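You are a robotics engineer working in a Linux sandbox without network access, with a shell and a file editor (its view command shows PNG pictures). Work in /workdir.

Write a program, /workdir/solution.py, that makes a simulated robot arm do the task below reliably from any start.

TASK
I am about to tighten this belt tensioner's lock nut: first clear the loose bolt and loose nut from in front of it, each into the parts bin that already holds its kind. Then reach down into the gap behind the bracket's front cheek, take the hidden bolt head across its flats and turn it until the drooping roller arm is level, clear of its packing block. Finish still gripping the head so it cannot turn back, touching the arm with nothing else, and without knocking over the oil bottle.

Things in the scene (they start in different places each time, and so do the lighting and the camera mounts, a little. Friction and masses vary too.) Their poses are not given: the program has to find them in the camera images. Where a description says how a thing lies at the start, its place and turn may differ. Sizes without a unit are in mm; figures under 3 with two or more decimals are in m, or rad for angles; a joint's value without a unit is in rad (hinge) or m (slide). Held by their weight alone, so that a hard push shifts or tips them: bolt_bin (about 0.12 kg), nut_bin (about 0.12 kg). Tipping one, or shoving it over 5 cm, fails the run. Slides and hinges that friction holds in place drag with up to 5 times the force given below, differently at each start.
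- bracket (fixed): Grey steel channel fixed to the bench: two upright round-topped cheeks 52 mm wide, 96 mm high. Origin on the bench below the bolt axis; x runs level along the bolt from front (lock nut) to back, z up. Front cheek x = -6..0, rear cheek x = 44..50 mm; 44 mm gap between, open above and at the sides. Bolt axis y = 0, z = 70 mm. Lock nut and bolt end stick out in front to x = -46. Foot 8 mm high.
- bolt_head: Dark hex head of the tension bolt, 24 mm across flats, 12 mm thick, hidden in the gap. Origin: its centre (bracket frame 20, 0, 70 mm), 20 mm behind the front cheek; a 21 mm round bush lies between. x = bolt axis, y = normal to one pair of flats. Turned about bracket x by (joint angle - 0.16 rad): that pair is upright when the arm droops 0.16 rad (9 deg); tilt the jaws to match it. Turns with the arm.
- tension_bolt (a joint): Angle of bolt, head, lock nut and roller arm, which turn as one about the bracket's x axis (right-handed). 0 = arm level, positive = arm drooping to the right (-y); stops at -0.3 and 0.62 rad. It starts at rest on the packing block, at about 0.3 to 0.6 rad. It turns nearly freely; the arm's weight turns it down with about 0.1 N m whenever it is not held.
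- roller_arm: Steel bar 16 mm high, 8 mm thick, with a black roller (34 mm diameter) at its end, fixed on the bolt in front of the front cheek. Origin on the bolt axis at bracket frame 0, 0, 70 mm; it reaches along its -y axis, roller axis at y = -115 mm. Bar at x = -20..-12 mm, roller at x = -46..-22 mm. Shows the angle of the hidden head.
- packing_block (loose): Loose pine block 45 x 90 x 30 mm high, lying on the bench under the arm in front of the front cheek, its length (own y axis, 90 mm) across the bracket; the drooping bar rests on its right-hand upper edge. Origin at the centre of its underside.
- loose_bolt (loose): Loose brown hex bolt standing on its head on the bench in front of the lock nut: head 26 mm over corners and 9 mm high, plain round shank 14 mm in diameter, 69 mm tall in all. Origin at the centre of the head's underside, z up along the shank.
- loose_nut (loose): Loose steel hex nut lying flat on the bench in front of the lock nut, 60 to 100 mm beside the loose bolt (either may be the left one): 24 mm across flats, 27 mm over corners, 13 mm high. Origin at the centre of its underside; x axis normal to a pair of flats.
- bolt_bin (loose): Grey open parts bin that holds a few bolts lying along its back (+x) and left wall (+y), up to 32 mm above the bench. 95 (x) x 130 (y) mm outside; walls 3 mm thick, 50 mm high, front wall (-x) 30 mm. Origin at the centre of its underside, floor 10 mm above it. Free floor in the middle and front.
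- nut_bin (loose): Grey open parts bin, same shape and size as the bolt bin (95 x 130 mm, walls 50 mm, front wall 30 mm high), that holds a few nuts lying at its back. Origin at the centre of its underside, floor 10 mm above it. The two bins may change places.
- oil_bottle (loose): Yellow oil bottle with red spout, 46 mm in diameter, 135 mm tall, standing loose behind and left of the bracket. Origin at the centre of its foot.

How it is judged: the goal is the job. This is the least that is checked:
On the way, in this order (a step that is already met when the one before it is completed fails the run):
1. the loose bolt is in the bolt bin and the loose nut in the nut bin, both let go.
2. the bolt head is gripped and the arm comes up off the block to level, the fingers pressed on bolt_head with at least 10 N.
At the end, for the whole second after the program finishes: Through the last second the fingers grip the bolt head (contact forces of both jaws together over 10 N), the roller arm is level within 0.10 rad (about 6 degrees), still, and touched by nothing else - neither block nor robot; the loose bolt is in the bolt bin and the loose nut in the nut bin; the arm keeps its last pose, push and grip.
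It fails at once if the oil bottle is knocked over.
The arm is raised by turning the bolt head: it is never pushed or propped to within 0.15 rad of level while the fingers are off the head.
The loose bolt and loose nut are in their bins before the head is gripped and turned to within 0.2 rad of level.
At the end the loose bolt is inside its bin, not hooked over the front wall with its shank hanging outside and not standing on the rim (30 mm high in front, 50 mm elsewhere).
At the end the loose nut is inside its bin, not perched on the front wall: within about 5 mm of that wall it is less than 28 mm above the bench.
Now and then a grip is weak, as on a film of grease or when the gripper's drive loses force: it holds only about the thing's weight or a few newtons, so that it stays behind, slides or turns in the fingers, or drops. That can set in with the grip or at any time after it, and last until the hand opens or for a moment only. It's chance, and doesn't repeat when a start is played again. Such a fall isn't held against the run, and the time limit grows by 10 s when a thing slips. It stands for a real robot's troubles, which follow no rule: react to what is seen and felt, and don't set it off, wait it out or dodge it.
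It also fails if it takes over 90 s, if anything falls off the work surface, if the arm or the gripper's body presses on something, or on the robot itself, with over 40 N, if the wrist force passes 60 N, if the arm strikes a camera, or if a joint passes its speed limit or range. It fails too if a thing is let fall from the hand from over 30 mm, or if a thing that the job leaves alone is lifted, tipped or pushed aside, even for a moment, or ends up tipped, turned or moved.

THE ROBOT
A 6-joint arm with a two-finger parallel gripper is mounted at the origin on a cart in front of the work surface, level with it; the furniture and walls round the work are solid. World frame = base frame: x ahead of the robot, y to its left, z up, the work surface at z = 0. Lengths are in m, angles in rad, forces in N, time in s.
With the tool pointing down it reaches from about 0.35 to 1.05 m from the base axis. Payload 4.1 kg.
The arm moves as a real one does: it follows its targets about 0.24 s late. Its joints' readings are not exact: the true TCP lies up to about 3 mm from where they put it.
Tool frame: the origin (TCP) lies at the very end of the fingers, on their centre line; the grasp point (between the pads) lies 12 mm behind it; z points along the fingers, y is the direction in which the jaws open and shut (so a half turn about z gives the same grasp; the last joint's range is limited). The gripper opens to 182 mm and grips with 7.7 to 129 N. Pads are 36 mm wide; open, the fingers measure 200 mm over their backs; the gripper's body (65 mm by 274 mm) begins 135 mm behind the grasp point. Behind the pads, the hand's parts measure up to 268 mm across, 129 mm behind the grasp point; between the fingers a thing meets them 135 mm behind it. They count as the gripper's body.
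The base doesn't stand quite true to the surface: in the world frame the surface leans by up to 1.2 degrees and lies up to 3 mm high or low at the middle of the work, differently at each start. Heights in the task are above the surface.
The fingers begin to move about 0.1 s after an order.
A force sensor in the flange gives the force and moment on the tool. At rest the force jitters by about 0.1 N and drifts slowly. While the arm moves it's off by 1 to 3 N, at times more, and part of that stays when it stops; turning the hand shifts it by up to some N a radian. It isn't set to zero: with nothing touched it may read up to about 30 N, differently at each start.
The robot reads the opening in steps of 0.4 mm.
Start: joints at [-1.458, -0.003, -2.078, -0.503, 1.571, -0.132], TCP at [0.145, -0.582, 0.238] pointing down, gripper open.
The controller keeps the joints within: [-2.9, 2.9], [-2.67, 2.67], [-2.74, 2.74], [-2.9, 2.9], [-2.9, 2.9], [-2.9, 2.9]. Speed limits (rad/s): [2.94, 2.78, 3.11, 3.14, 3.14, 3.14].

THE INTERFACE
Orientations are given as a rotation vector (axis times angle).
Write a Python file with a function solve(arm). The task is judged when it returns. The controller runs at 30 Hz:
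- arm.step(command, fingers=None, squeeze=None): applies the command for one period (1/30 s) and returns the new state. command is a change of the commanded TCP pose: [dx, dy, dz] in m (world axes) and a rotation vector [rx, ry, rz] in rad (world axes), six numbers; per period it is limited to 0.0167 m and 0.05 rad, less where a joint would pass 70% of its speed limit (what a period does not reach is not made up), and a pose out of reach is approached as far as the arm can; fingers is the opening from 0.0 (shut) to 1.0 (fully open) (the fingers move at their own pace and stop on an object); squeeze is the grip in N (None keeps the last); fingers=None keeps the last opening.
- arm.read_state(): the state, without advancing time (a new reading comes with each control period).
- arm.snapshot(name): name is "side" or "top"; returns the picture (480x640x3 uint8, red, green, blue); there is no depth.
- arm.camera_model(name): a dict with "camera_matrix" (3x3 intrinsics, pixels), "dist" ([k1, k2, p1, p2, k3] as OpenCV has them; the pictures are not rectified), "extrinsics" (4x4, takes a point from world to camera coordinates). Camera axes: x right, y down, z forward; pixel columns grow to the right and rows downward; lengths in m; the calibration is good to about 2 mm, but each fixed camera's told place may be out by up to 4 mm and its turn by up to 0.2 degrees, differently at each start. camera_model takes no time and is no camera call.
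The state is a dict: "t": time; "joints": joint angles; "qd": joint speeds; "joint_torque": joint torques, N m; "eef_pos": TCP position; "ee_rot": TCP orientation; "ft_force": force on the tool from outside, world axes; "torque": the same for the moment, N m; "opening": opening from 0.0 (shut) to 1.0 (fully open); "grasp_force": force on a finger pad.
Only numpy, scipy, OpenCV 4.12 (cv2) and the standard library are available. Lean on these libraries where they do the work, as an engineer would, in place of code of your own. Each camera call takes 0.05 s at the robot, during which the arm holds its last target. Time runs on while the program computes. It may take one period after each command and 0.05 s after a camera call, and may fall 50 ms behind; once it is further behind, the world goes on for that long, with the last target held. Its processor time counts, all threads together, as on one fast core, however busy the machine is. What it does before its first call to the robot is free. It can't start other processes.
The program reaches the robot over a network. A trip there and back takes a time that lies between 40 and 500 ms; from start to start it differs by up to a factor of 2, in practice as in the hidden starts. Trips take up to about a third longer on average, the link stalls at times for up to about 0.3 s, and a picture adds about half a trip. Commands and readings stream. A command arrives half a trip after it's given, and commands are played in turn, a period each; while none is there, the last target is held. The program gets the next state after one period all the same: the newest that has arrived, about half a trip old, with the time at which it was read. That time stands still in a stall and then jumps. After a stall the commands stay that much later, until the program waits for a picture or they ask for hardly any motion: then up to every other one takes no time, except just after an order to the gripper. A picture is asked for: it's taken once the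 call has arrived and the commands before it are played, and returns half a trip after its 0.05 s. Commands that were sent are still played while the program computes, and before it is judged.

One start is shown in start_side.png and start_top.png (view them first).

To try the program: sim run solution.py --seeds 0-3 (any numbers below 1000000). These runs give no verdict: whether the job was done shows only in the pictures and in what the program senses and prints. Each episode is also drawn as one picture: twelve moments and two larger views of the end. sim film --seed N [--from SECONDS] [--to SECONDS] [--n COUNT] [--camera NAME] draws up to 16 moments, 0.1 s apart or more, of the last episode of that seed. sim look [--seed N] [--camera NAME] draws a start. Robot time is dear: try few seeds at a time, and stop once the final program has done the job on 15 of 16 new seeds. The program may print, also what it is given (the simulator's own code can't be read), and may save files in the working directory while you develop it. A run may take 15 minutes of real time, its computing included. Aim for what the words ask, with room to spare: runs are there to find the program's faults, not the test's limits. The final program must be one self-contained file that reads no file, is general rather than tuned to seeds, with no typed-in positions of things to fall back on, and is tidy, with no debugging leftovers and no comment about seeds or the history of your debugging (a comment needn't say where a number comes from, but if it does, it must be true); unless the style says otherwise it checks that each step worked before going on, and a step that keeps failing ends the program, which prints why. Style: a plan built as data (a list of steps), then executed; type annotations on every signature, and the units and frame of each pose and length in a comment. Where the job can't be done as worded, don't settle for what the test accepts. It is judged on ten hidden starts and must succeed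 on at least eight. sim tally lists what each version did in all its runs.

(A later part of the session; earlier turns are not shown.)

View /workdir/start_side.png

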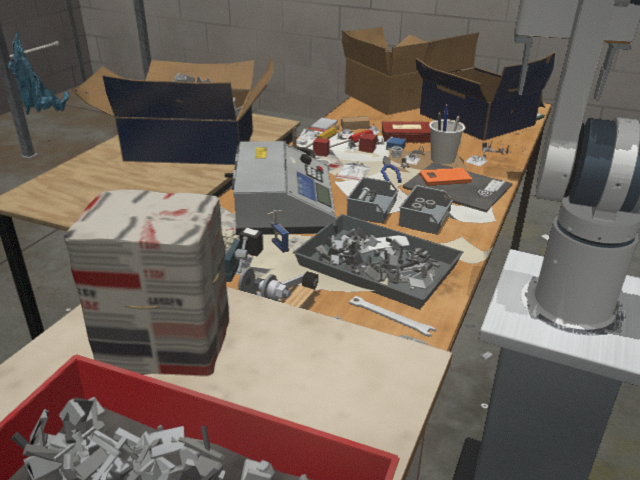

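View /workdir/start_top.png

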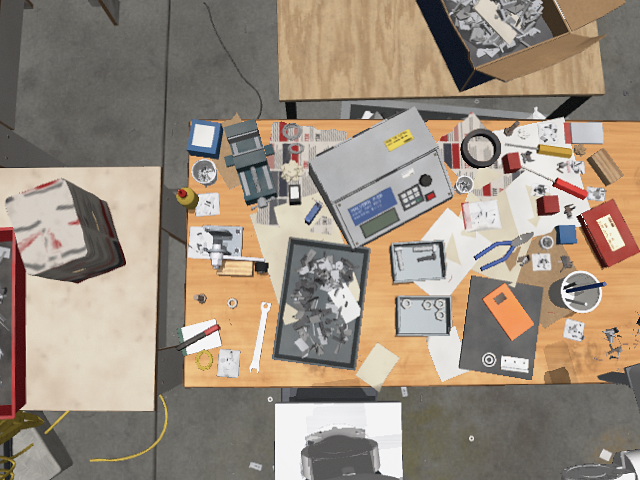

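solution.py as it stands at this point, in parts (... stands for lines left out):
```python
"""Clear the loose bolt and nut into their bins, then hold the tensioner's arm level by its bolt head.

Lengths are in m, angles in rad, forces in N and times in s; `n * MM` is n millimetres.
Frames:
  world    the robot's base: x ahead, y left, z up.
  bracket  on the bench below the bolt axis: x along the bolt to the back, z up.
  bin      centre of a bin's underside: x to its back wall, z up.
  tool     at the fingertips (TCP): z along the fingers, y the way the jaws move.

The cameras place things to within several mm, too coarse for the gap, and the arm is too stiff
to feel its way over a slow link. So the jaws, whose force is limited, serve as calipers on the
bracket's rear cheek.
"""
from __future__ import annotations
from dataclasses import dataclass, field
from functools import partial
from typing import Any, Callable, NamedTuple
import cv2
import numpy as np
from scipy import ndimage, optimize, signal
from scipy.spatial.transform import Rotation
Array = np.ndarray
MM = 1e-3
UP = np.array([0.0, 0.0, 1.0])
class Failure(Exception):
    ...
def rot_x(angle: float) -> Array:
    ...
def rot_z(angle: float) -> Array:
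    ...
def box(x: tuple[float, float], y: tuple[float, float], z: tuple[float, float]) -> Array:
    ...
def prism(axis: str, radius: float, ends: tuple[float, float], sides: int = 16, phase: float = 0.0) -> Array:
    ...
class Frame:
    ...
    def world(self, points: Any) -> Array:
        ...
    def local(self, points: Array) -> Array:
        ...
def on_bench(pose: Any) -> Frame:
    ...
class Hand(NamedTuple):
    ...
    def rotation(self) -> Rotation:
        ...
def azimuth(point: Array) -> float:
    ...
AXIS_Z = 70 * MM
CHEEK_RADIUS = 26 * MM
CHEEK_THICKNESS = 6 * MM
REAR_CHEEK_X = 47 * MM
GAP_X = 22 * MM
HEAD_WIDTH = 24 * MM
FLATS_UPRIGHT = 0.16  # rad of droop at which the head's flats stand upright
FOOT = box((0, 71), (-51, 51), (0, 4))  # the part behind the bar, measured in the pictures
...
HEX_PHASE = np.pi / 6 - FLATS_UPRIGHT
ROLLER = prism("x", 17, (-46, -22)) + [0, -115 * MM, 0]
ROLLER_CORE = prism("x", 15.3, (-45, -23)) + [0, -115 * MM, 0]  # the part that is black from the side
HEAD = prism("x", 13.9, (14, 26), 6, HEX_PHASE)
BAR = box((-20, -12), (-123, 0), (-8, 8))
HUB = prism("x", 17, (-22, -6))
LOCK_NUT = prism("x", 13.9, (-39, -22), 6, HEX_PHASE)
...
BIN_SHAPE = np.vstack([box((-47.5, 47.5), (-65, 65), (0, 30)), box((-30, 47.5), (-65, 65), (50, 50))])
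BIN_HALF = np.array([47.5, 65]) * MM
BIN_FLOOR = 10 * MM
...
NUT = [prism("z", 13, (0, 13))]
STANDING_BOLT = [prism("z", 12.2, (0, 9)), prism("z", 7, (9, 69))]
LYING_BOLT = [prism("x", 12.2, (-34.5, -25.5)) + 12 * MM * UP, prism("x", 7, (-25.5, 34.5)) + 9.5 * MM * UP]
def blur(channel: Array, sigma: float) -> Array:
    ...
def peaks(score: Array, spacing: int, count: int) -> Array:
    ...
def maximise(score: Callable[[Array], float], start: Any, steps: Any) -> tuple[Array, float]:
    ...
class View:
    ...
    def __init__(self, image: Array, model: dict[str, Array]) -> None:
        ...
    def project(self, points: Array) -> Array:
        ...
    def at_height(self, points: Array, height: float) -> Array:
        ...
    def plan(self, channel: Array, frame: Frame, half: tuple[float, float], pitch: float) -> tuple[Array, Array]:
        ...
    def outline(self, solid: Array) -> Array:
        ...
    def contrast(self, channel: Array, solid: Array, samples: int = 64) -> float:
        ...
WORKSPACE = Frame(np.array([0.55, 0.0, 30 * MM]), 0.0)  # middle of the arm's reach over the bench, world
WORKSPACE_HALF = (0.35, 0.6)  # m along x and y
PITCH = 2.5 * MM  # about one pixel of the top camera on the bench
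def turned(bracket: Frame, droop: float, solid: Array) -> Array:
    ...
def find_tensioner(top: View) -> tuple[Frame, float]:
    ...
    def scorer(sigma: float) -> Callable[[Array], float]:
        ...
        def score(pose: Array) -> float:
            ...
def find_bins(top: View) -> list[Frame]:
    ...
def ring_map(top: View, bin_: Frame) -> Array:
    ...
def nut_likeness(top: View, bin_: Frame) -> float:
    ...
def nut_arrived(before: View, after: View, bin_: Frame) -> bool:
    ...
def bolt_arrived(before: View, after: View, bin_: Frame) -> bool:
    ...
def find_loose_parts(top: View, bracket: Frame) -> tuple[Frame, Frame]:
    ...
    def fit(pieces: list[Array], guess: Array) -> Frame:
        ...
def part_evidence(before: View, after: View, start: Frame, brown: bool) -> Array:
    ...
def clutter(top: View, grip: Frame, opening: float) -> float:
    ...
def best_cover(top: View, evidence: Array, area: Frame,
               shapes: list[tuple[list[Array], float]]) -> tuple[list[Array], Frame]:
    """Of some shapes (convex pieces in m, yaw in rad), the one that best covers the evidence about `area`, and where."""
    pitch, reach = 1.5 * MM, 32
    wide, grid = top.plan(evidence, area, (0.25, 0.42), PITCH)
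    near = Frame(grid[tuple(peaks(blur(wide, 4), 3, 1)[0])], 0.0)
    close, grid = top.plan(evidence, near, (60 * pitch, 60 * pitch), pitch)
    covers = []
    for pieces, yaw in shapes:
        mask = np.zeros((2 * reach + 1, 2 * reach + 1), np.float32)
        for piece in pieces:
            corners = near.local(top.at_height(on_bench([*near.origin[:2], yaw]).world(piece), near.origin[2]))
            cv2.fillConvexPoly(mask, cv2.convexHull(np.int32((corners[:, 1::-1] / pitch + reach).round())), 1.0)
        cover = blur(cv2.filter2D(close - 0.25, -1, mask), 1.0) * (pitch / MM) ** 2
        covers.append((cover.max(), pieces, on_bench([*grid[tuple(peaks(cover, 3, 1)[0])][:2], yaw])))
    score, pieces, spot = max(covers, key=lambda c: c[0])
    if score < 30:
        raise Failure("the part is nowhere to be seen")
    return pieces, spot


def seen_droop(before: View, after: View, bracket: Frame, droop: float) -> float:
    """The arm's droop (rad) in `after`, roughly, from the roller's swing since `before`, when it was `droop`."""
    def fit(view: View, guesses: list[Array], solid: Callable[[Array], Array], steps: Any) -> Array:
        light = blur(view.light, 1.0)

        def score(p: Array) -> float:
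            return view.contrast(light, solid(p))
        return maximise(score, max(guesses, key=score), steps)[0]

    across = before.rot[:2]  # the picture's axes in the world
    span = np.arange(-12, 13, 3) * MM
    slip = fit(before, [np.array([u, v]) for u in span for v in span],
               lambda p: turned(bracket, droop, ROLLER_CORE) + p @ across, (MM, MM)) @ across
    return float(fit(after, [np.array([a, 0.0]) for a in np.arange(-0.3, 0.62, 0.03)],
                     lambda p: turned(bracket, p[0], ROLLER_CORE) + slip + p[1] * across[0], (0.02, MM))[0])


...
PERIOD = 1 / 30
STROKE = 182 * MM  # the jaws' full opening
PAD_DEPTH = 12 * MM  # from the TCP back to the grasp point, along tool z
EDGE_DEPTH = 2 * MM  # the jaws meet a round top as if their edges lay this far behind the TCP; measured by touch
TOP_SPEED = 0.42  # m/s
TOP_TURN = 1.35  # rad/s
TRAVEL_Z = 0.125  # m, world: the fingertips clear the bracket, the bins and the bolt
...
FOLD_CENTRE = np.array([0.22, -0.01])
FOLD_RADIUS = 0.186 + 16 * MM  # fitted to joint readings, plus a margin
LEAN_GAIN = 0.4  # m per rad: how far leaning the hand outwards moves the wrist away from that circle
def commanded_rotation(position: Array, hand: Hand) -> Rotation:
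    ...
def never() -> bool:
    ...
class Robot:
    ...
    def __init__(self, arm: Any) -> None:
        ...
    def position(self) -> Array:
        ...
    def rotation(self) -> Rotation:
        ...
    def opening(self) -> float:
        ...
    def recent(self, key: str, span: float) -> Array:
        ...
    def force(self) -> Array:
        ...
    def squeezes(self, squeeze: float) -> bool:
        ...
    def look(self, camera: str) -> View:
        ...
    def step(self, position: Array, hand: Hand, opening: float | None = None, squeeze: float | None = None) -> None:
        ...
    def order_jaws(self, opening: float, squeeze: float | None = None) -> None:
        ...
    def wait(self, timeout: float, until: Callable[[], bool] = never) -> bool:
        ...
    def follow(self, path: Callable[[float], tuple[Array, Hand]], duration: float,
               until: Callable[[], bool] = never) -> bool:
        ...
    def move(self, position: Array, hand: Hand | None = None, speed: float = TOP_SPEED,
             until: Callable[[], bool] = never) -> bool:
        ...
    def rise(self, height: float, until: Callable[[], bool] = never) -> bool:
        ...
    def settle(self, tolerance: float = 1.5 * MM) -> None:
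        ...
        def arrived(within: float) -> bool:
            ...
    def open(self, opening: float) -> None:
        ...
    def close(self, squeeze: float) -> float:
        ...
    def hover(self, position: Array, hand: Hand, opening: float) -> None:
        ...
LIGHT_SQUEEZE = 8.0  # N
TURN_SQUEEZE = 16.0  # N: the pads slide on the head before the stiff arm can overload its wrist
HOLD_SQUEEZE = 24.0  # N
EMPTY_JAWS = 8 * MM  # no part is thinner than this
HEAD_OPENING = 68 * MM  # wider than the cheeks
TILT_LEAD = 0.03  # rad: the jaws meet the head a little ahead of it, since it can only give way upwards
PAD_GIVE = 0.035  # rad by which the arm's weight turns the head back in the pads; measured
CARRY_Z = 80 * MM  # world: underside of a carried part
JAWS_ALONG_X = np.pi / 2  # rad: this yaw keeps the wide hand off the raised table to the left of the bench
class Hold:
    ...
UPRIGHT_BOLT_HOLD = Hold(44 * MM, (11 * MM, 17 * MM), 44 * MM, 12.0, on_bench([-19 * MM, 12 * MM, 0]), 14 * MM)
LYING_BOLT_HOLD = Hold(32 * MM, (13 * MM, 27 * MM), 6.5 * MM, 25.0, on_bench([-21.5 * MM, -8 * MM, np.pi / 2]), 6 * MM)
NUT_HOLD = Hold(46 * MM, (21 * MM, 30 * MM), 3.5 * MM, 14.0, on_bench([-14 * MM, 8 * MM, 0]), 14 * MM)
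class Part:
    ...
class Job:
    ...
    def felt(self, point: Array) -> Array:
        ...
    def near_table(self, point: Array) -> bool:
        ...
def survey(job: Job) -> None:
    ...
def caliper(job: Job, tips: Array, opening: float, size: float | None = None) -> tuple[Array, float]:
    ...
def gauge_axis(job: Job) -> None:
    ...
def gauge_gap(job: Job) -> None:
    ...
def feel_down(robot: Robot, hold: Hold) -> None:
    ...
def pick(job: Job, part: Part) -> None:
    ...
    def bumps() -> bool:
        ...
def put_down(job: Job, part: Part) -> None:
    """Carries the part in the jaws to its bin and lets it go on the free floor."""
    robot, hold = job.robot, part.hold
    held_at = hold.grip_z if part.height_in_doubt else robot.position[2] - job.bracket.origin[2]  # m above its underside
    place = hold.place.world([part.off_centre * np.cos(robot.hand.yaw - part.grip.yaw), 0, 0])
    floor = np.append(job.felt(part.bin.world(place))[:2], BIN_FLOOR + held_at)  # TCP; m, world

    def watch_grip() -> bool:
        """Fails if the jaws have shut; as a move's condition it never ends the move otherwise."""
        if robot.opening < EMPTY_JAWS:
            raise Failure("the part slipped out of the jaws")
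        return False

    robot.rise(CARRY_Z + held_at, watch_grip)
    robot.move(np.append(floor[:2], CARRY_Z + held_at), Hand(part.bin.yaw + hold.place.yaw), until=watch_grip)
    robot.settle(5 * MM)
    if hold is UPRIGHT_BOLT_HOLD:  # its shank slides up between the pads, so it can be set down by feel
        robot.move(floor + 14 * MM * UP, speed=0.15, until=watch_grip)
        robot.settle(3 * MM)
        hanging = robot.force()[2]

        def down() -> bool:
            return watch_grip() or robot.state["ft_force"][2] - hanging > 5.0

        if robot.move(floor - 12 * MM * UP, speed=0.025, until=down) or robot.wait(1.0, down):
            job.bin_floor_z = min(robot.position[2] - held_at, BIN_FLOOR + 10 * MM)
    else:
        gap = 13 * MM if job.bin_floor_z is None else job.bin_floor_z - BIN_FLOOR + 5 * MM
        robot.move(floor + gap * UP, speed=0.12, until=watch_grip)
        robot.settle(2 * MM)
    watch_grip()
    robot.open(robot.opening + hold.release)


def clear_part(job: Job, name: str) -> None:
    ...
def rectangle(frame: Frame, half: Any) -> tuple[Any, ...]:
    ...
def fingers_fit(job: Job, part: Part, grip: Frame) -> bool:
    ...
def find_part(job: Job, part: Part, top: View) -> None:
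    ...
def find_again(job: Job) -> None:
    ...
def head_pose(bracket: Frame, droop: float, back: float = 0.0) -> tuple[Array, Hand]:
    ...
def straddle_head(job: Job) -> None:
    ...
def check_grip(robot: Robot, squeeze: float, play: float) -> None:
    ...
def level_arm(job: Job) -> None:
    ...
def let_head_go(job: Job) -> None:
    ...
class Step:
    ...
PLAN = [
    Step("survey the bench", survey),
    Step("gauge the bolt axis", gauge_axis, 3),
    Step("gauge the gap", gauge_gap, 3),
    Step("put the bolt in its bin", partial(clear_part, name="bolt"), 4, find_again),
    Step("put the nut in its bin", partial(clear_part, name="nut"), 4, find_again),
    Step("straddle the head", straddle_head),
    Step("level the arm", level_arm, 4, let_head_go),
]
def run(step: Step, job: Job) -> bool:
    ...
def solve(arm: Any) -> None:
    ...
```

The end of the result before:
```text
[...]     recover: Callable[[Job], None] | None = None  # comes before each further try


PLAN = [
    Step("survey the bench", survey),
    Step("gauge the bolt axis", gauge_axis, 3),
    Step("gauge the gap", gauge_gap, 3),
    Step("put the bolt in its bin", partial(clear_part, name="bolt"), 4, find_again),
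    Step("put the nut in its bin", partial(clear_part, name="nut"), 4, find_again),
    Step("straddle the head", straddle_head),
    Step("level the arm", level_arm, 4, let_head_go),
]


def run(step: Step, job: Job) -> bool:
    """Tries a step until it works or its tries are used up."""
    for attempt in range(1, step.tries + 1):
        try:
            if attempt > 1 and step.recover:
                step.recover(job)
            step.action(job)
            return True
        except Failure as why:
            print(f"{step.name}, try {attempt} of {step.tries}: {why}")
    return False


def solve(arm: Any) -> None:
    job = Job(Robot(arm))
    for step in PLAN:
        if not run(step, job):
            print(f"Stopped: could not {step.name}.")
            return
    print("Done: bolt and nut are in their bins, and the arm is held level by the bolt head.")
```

```bash
cd /workdir; python3 - <<'E'
s=open('solution.py').read()
def rep(a,b,n=1):
    global s
    assert s.count(a)==n,(a,s.count(a)); s=s.replace(a,b)
rep("Of some shapes (convex pieces in m, yaw in rad), the one that best covers the evidence about `area`, and where.","The shape (convex pieces in m, yaw in rad) that best covers the evidence about `area`, and where.")
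rep("    held_at = hold.grip_z if part.height_in_doubt else robot.position[2] - job.bracket.origin[2]  # m above its underside\n","    # TCP above the part's underside, m\n    held_at = hold.grip_z if part.height_in_doubt else robot.position[2] - job.bracket.origin[2]\n")
rep("  bin      centre","  roller arm  on the bolt axis above the bracket's origin, turning with the bolt.\n  bin      centre")
for k in ("world    ","bracket  ","bin      ","tool     "): rep("  "+k,"  "+k+"   ")
rep("    pitch, reach = 1.5 * MM, 32\n","    pitch, reach = 1.5 * MM, 32  # m per sample; samples from a shape's middle to its mask's edge\n")
rep("    slip = fit(before","    shift = fit(before");rep("+ slip + p[1]","+ shift + p[1]")
rep('''               lambda p: turned(bracket, droop, ROLLER_CORE) + p @ across, (MM, MM)) @ across''','''                lambda p: turned(bracket, droop, ROLLER_CORE) + p @ across, (MM, MM)) @ across  # m, world''')
open('solution.py','w').write(s)
E
sim run solution.py --seeds 200-207 | grep -v -e drawn -e printed
```

```text
seed 200: ran (48.84 s, 0.57 s of it while the program computed)
  peaks (forces smoothed over 0.04 s; joint_speed as a share of its limit): {'wrist_N': 35.99, 'joint_speed': 0.41}
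    The camera has the arm +0.015 rad from level.
    Done: bolt and nut are in their bins, and the arm is held level by the bolt head.
seed 201: ran (50.58 s, 0.52 s of it while the program computed)
  peaks (forces smoothed over 0.04 s; joint_speed as a share of its limit): {'wrist_N': 32.32, 'joint_speed': 0.41}
    The camera has the arm -0.002 rad from level.
    Done: bolt and nut are in their bins, and the arm is held level by the bolt head.
seed 202: ran (47.23 s, 0.56 s of it while the program computed)
  peaks (forces smoothed over 0.04 s; joint_speed as a share of its limit): {'wrist_N': 30.98, 'joint_speed': 0.41}
    The camera has the arm +0.008 rad from level.
    Done: bolt and nut are in their bins, and the arm is held level by the bolt head.
seed 203: ran (47.02 s, 0.58 s of it while the program computed)
  peaks (forces smoothed over 0.04 s; joint_speed as a share of its limit): {'wrist_N': 34.33, 'joint_speed': 0.41}
    The camera has the arm +0.026 rad from level.
    Done: bolt and nut are in their bins, and the arm is held level by the bolt head.
seed 204: ran (46.98 s, 0.57 s of it while the program computed)
  peaks (forces smoothed over 0.04 s; joint_speed as a share of its limit): {'wrist_N': 34.37, 'joint_speed': 0.41}
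    The camera has the arm +0.010 rad from level.
    Done: bolt and nut are in their bins, and the arm is held level by the bolt head.
seed 205: ran (48.19 s, 0.57 s of it while the program computed)
  peaks (forces smoothed over 0.04 s; joint_speed as a share of its limit): {'wrist_N': 33.49, 'joint_speed': 0.41}
    The camera has the arm +0.025 rad from level.
    Done: bolt and nut are in their bins, and the arm is held level by the bolt head.
seed 206: ran (47.48 s, 0.57 s of it while the program computed)
  peaks (forces smoothed over 0.04 s; joint_speed as a share of its limit): {'wrist_N': 32.61, 'joint_speed': 0.41}
    The camera has the arm +0.056 rad from level.
    Done: bolt and nut are in their bins, and the arm is held level by the bolt head.
seed 207: ran (47.63 s, 0.57 s of it while the program computed)
  peaks (forces smoothed over 0.04 s; joint_speed as a share of its limit): {'wrist_N': 36.43, 'joint_speed': 0.41}
    The camera has the arm +0.017 rad from level.
    Done: bolt and nut are in their bins, and the arm is held level by the bolt head.
8 run
```

```bash
cd /workdir; sim run solution.py --seeds 208-215 | grep -v -e drawn -e printed; sim tally | tail -8; python3 - <<'E'
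import cv2,glob,numpy as np
L=[]
for s in range(200,216):
    im=cv2.imread(sorted(glob.glob(f'pics/film_*_{s}.png'))[-1]);t=im[675:,:600];d=im[675:,600:]
    a=cv2.resize(t[195:335,345:445],None,fx=2,fy=2,interpolation=cv2.INTER_CUBIC);b=cv2.resize(d[165:335,170:340],(280,280),interpolation=cv2.INTER_CUBIC)
    x=np.hstack([a,b]);cv2.putText(x,str(s),(4,16),0,.6,(0,255,255),2);L.append(x)
cv2.imwrite('pics/a.png',np.vstack([np.hstack(L[i:i+4]) for i in range(0,16,4)]))
E
```

View /workdir/pics/a.png

```text
seed 208: ran (47.46 s, 0.58 s of it while the program computed)
  peaks (forces smoothed over 0.04 s; joint_speed as a share of its limit): {'wrist_N': 36.5, 'joint_speed': 0.41}
    The camera has the arm +0.018 rad from level.
    Done: bolt and nut are in their bins, and the arm is held level by the bolt head.
seed 209: ran (47.22 s, 0.55 s of it while the program computed)
  peaks (forces smoothed over 0.04 s; joint_speed as a share of its limit): {'wrist_N': 33.01, 'joint_speed': 0.41}
    The camera has the arm +0.031 rad from level.
    Done: bolt and nut are in their bins, and the arm is held level by the bolt head.
seed 210: ran (49.01 s, 0.53 s of it while the program computed)
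  peaks (forces smoothed over 0.04 s; joint_speed as a share of its limit): {'wrist_N': 32.05, 'joint_speed': 0.41}
    The camera has the arm +0.042 rad from level.
    Done: bolt and nut are in their bins, and the arm is held level by the bolt head.
seed 211: ran (48.58 s, 0.57 s of it while the program computed)
  peaks (forces smoothed over 0.04 s; joint_speed as a share of its limit): {'wrist_N': 37.13, 'joint_speed': 0.41}
    The camera has the arm +0.011 rad from level.
    Done: bolt and nut are in their bins, and the arm is held level by the bolt head.
seed 212: ran (48.98 s, 0.57 s of it while the program computed)
  peaks (forces smoothed over 0.04 s; joint_speed as a share of its limit): {'wrist_N': 30.96, 'joint_speed': 0.41}
    The camera has the arm +0.063 rad from level.
    Done: bolt and nut are in their bins, and the arm is held level by the bolt head.
seed 213: ran (48.01 s, 0.57 s of it while the program computed)
  peaks (forces smoothed over 0.04 s; joint_speed as a share of its limit): {'wrist_N': 35.43, 'joint_speed': 0.41}
    The camera has the arm +0.015 rad from level.
    Done: bolt and nut are in their bins, and the arm is held level by the bolt head.
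seed 214: ran (60.71 s, 0.53 s of it while the program computed)
  peaks (forces smoothed over 0.04 s; joint_speed as a share of its limit): {'wrist_N': 34.73, 'joint_speed': 0.47}
    put the nut in its bin, try 1 of 4: the part slipped out of the jaws
    The camera has the arm -0.010 rad from level.
    Done: bolt and nut are in their bins, and the arm is held level by the bolt head.
seed 215: ran (47.12 s, 0.57 s of it while the program computed)
  peaks (forces smoothed over 0.04 s; joint_speed as a share of its limit): {'wrist_N': 35.31, 'joint_speed': 0.41}
    The camera has the arm +0.018 rad from level.
    Done: bolt and nut are in their bins, and the arm is held level by the bolt head.
8 run
version 12, dev.py: 3 runs, on seeds 1-2,6; peak wrist force 60 N, highest fall 70 mm, largest shift of a thing to be left alone 10 mm
version 13, dev.py: 2 runs, on seeds 1,6; peak wrist force 37 N, highest fall 52 mm, largest shift of a thing to be left alone 1 mm
version 14, dev.py: 8 runs, on seeds 100-107; peak wrist force 35 N, highest fall 47 mm, largest shift of a thing to be left alone 1 mm
version 15, dev.py: 1 runs, on seeds 103; peak wrist force 29 N, highest fall 0 mm, largest shift of a thing to be left alone 0 mm
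version 16, dev.py: 2 runs, on seeds 102,107; peak wrist force 34 N, highest fall 2 mm, largest shift of a thing to be left alone 0 mm
version 17, dev.py: 3 runs, on seeds 6,102-103; peak wrist force 34 N, highest fall 0 mm, largest shift of a thing to be left alone 0 mm
version 18, dev.py: 1 runs, on seeds 103; peak wrist force 36 N, highest fall 0 mm, largest shift of a thing to be left alone 0 mm
version 19, solution.py as it stands: 16 runs, on seeds 200-215; peak wrist force 37 N, highest fall 7 mm, largest shift of a thing to be left alone 0 mm
```

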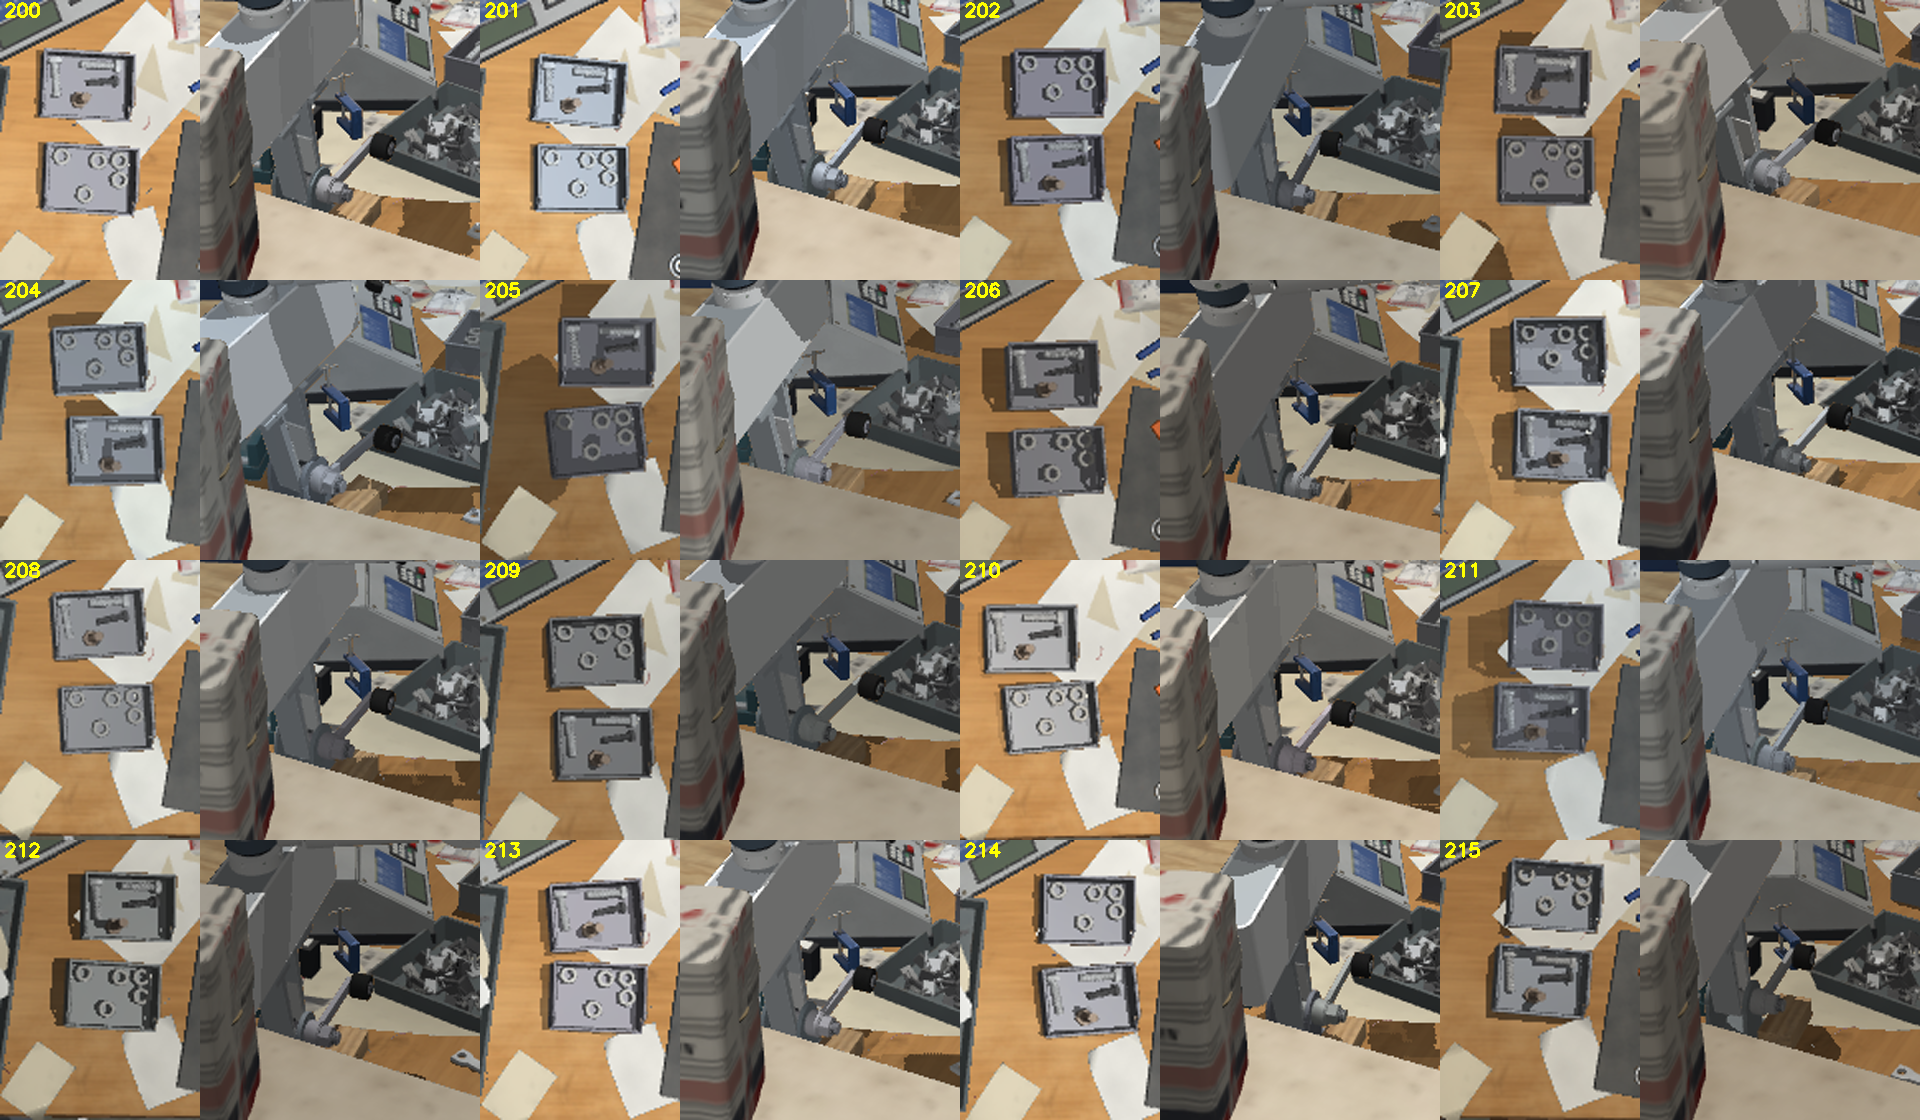

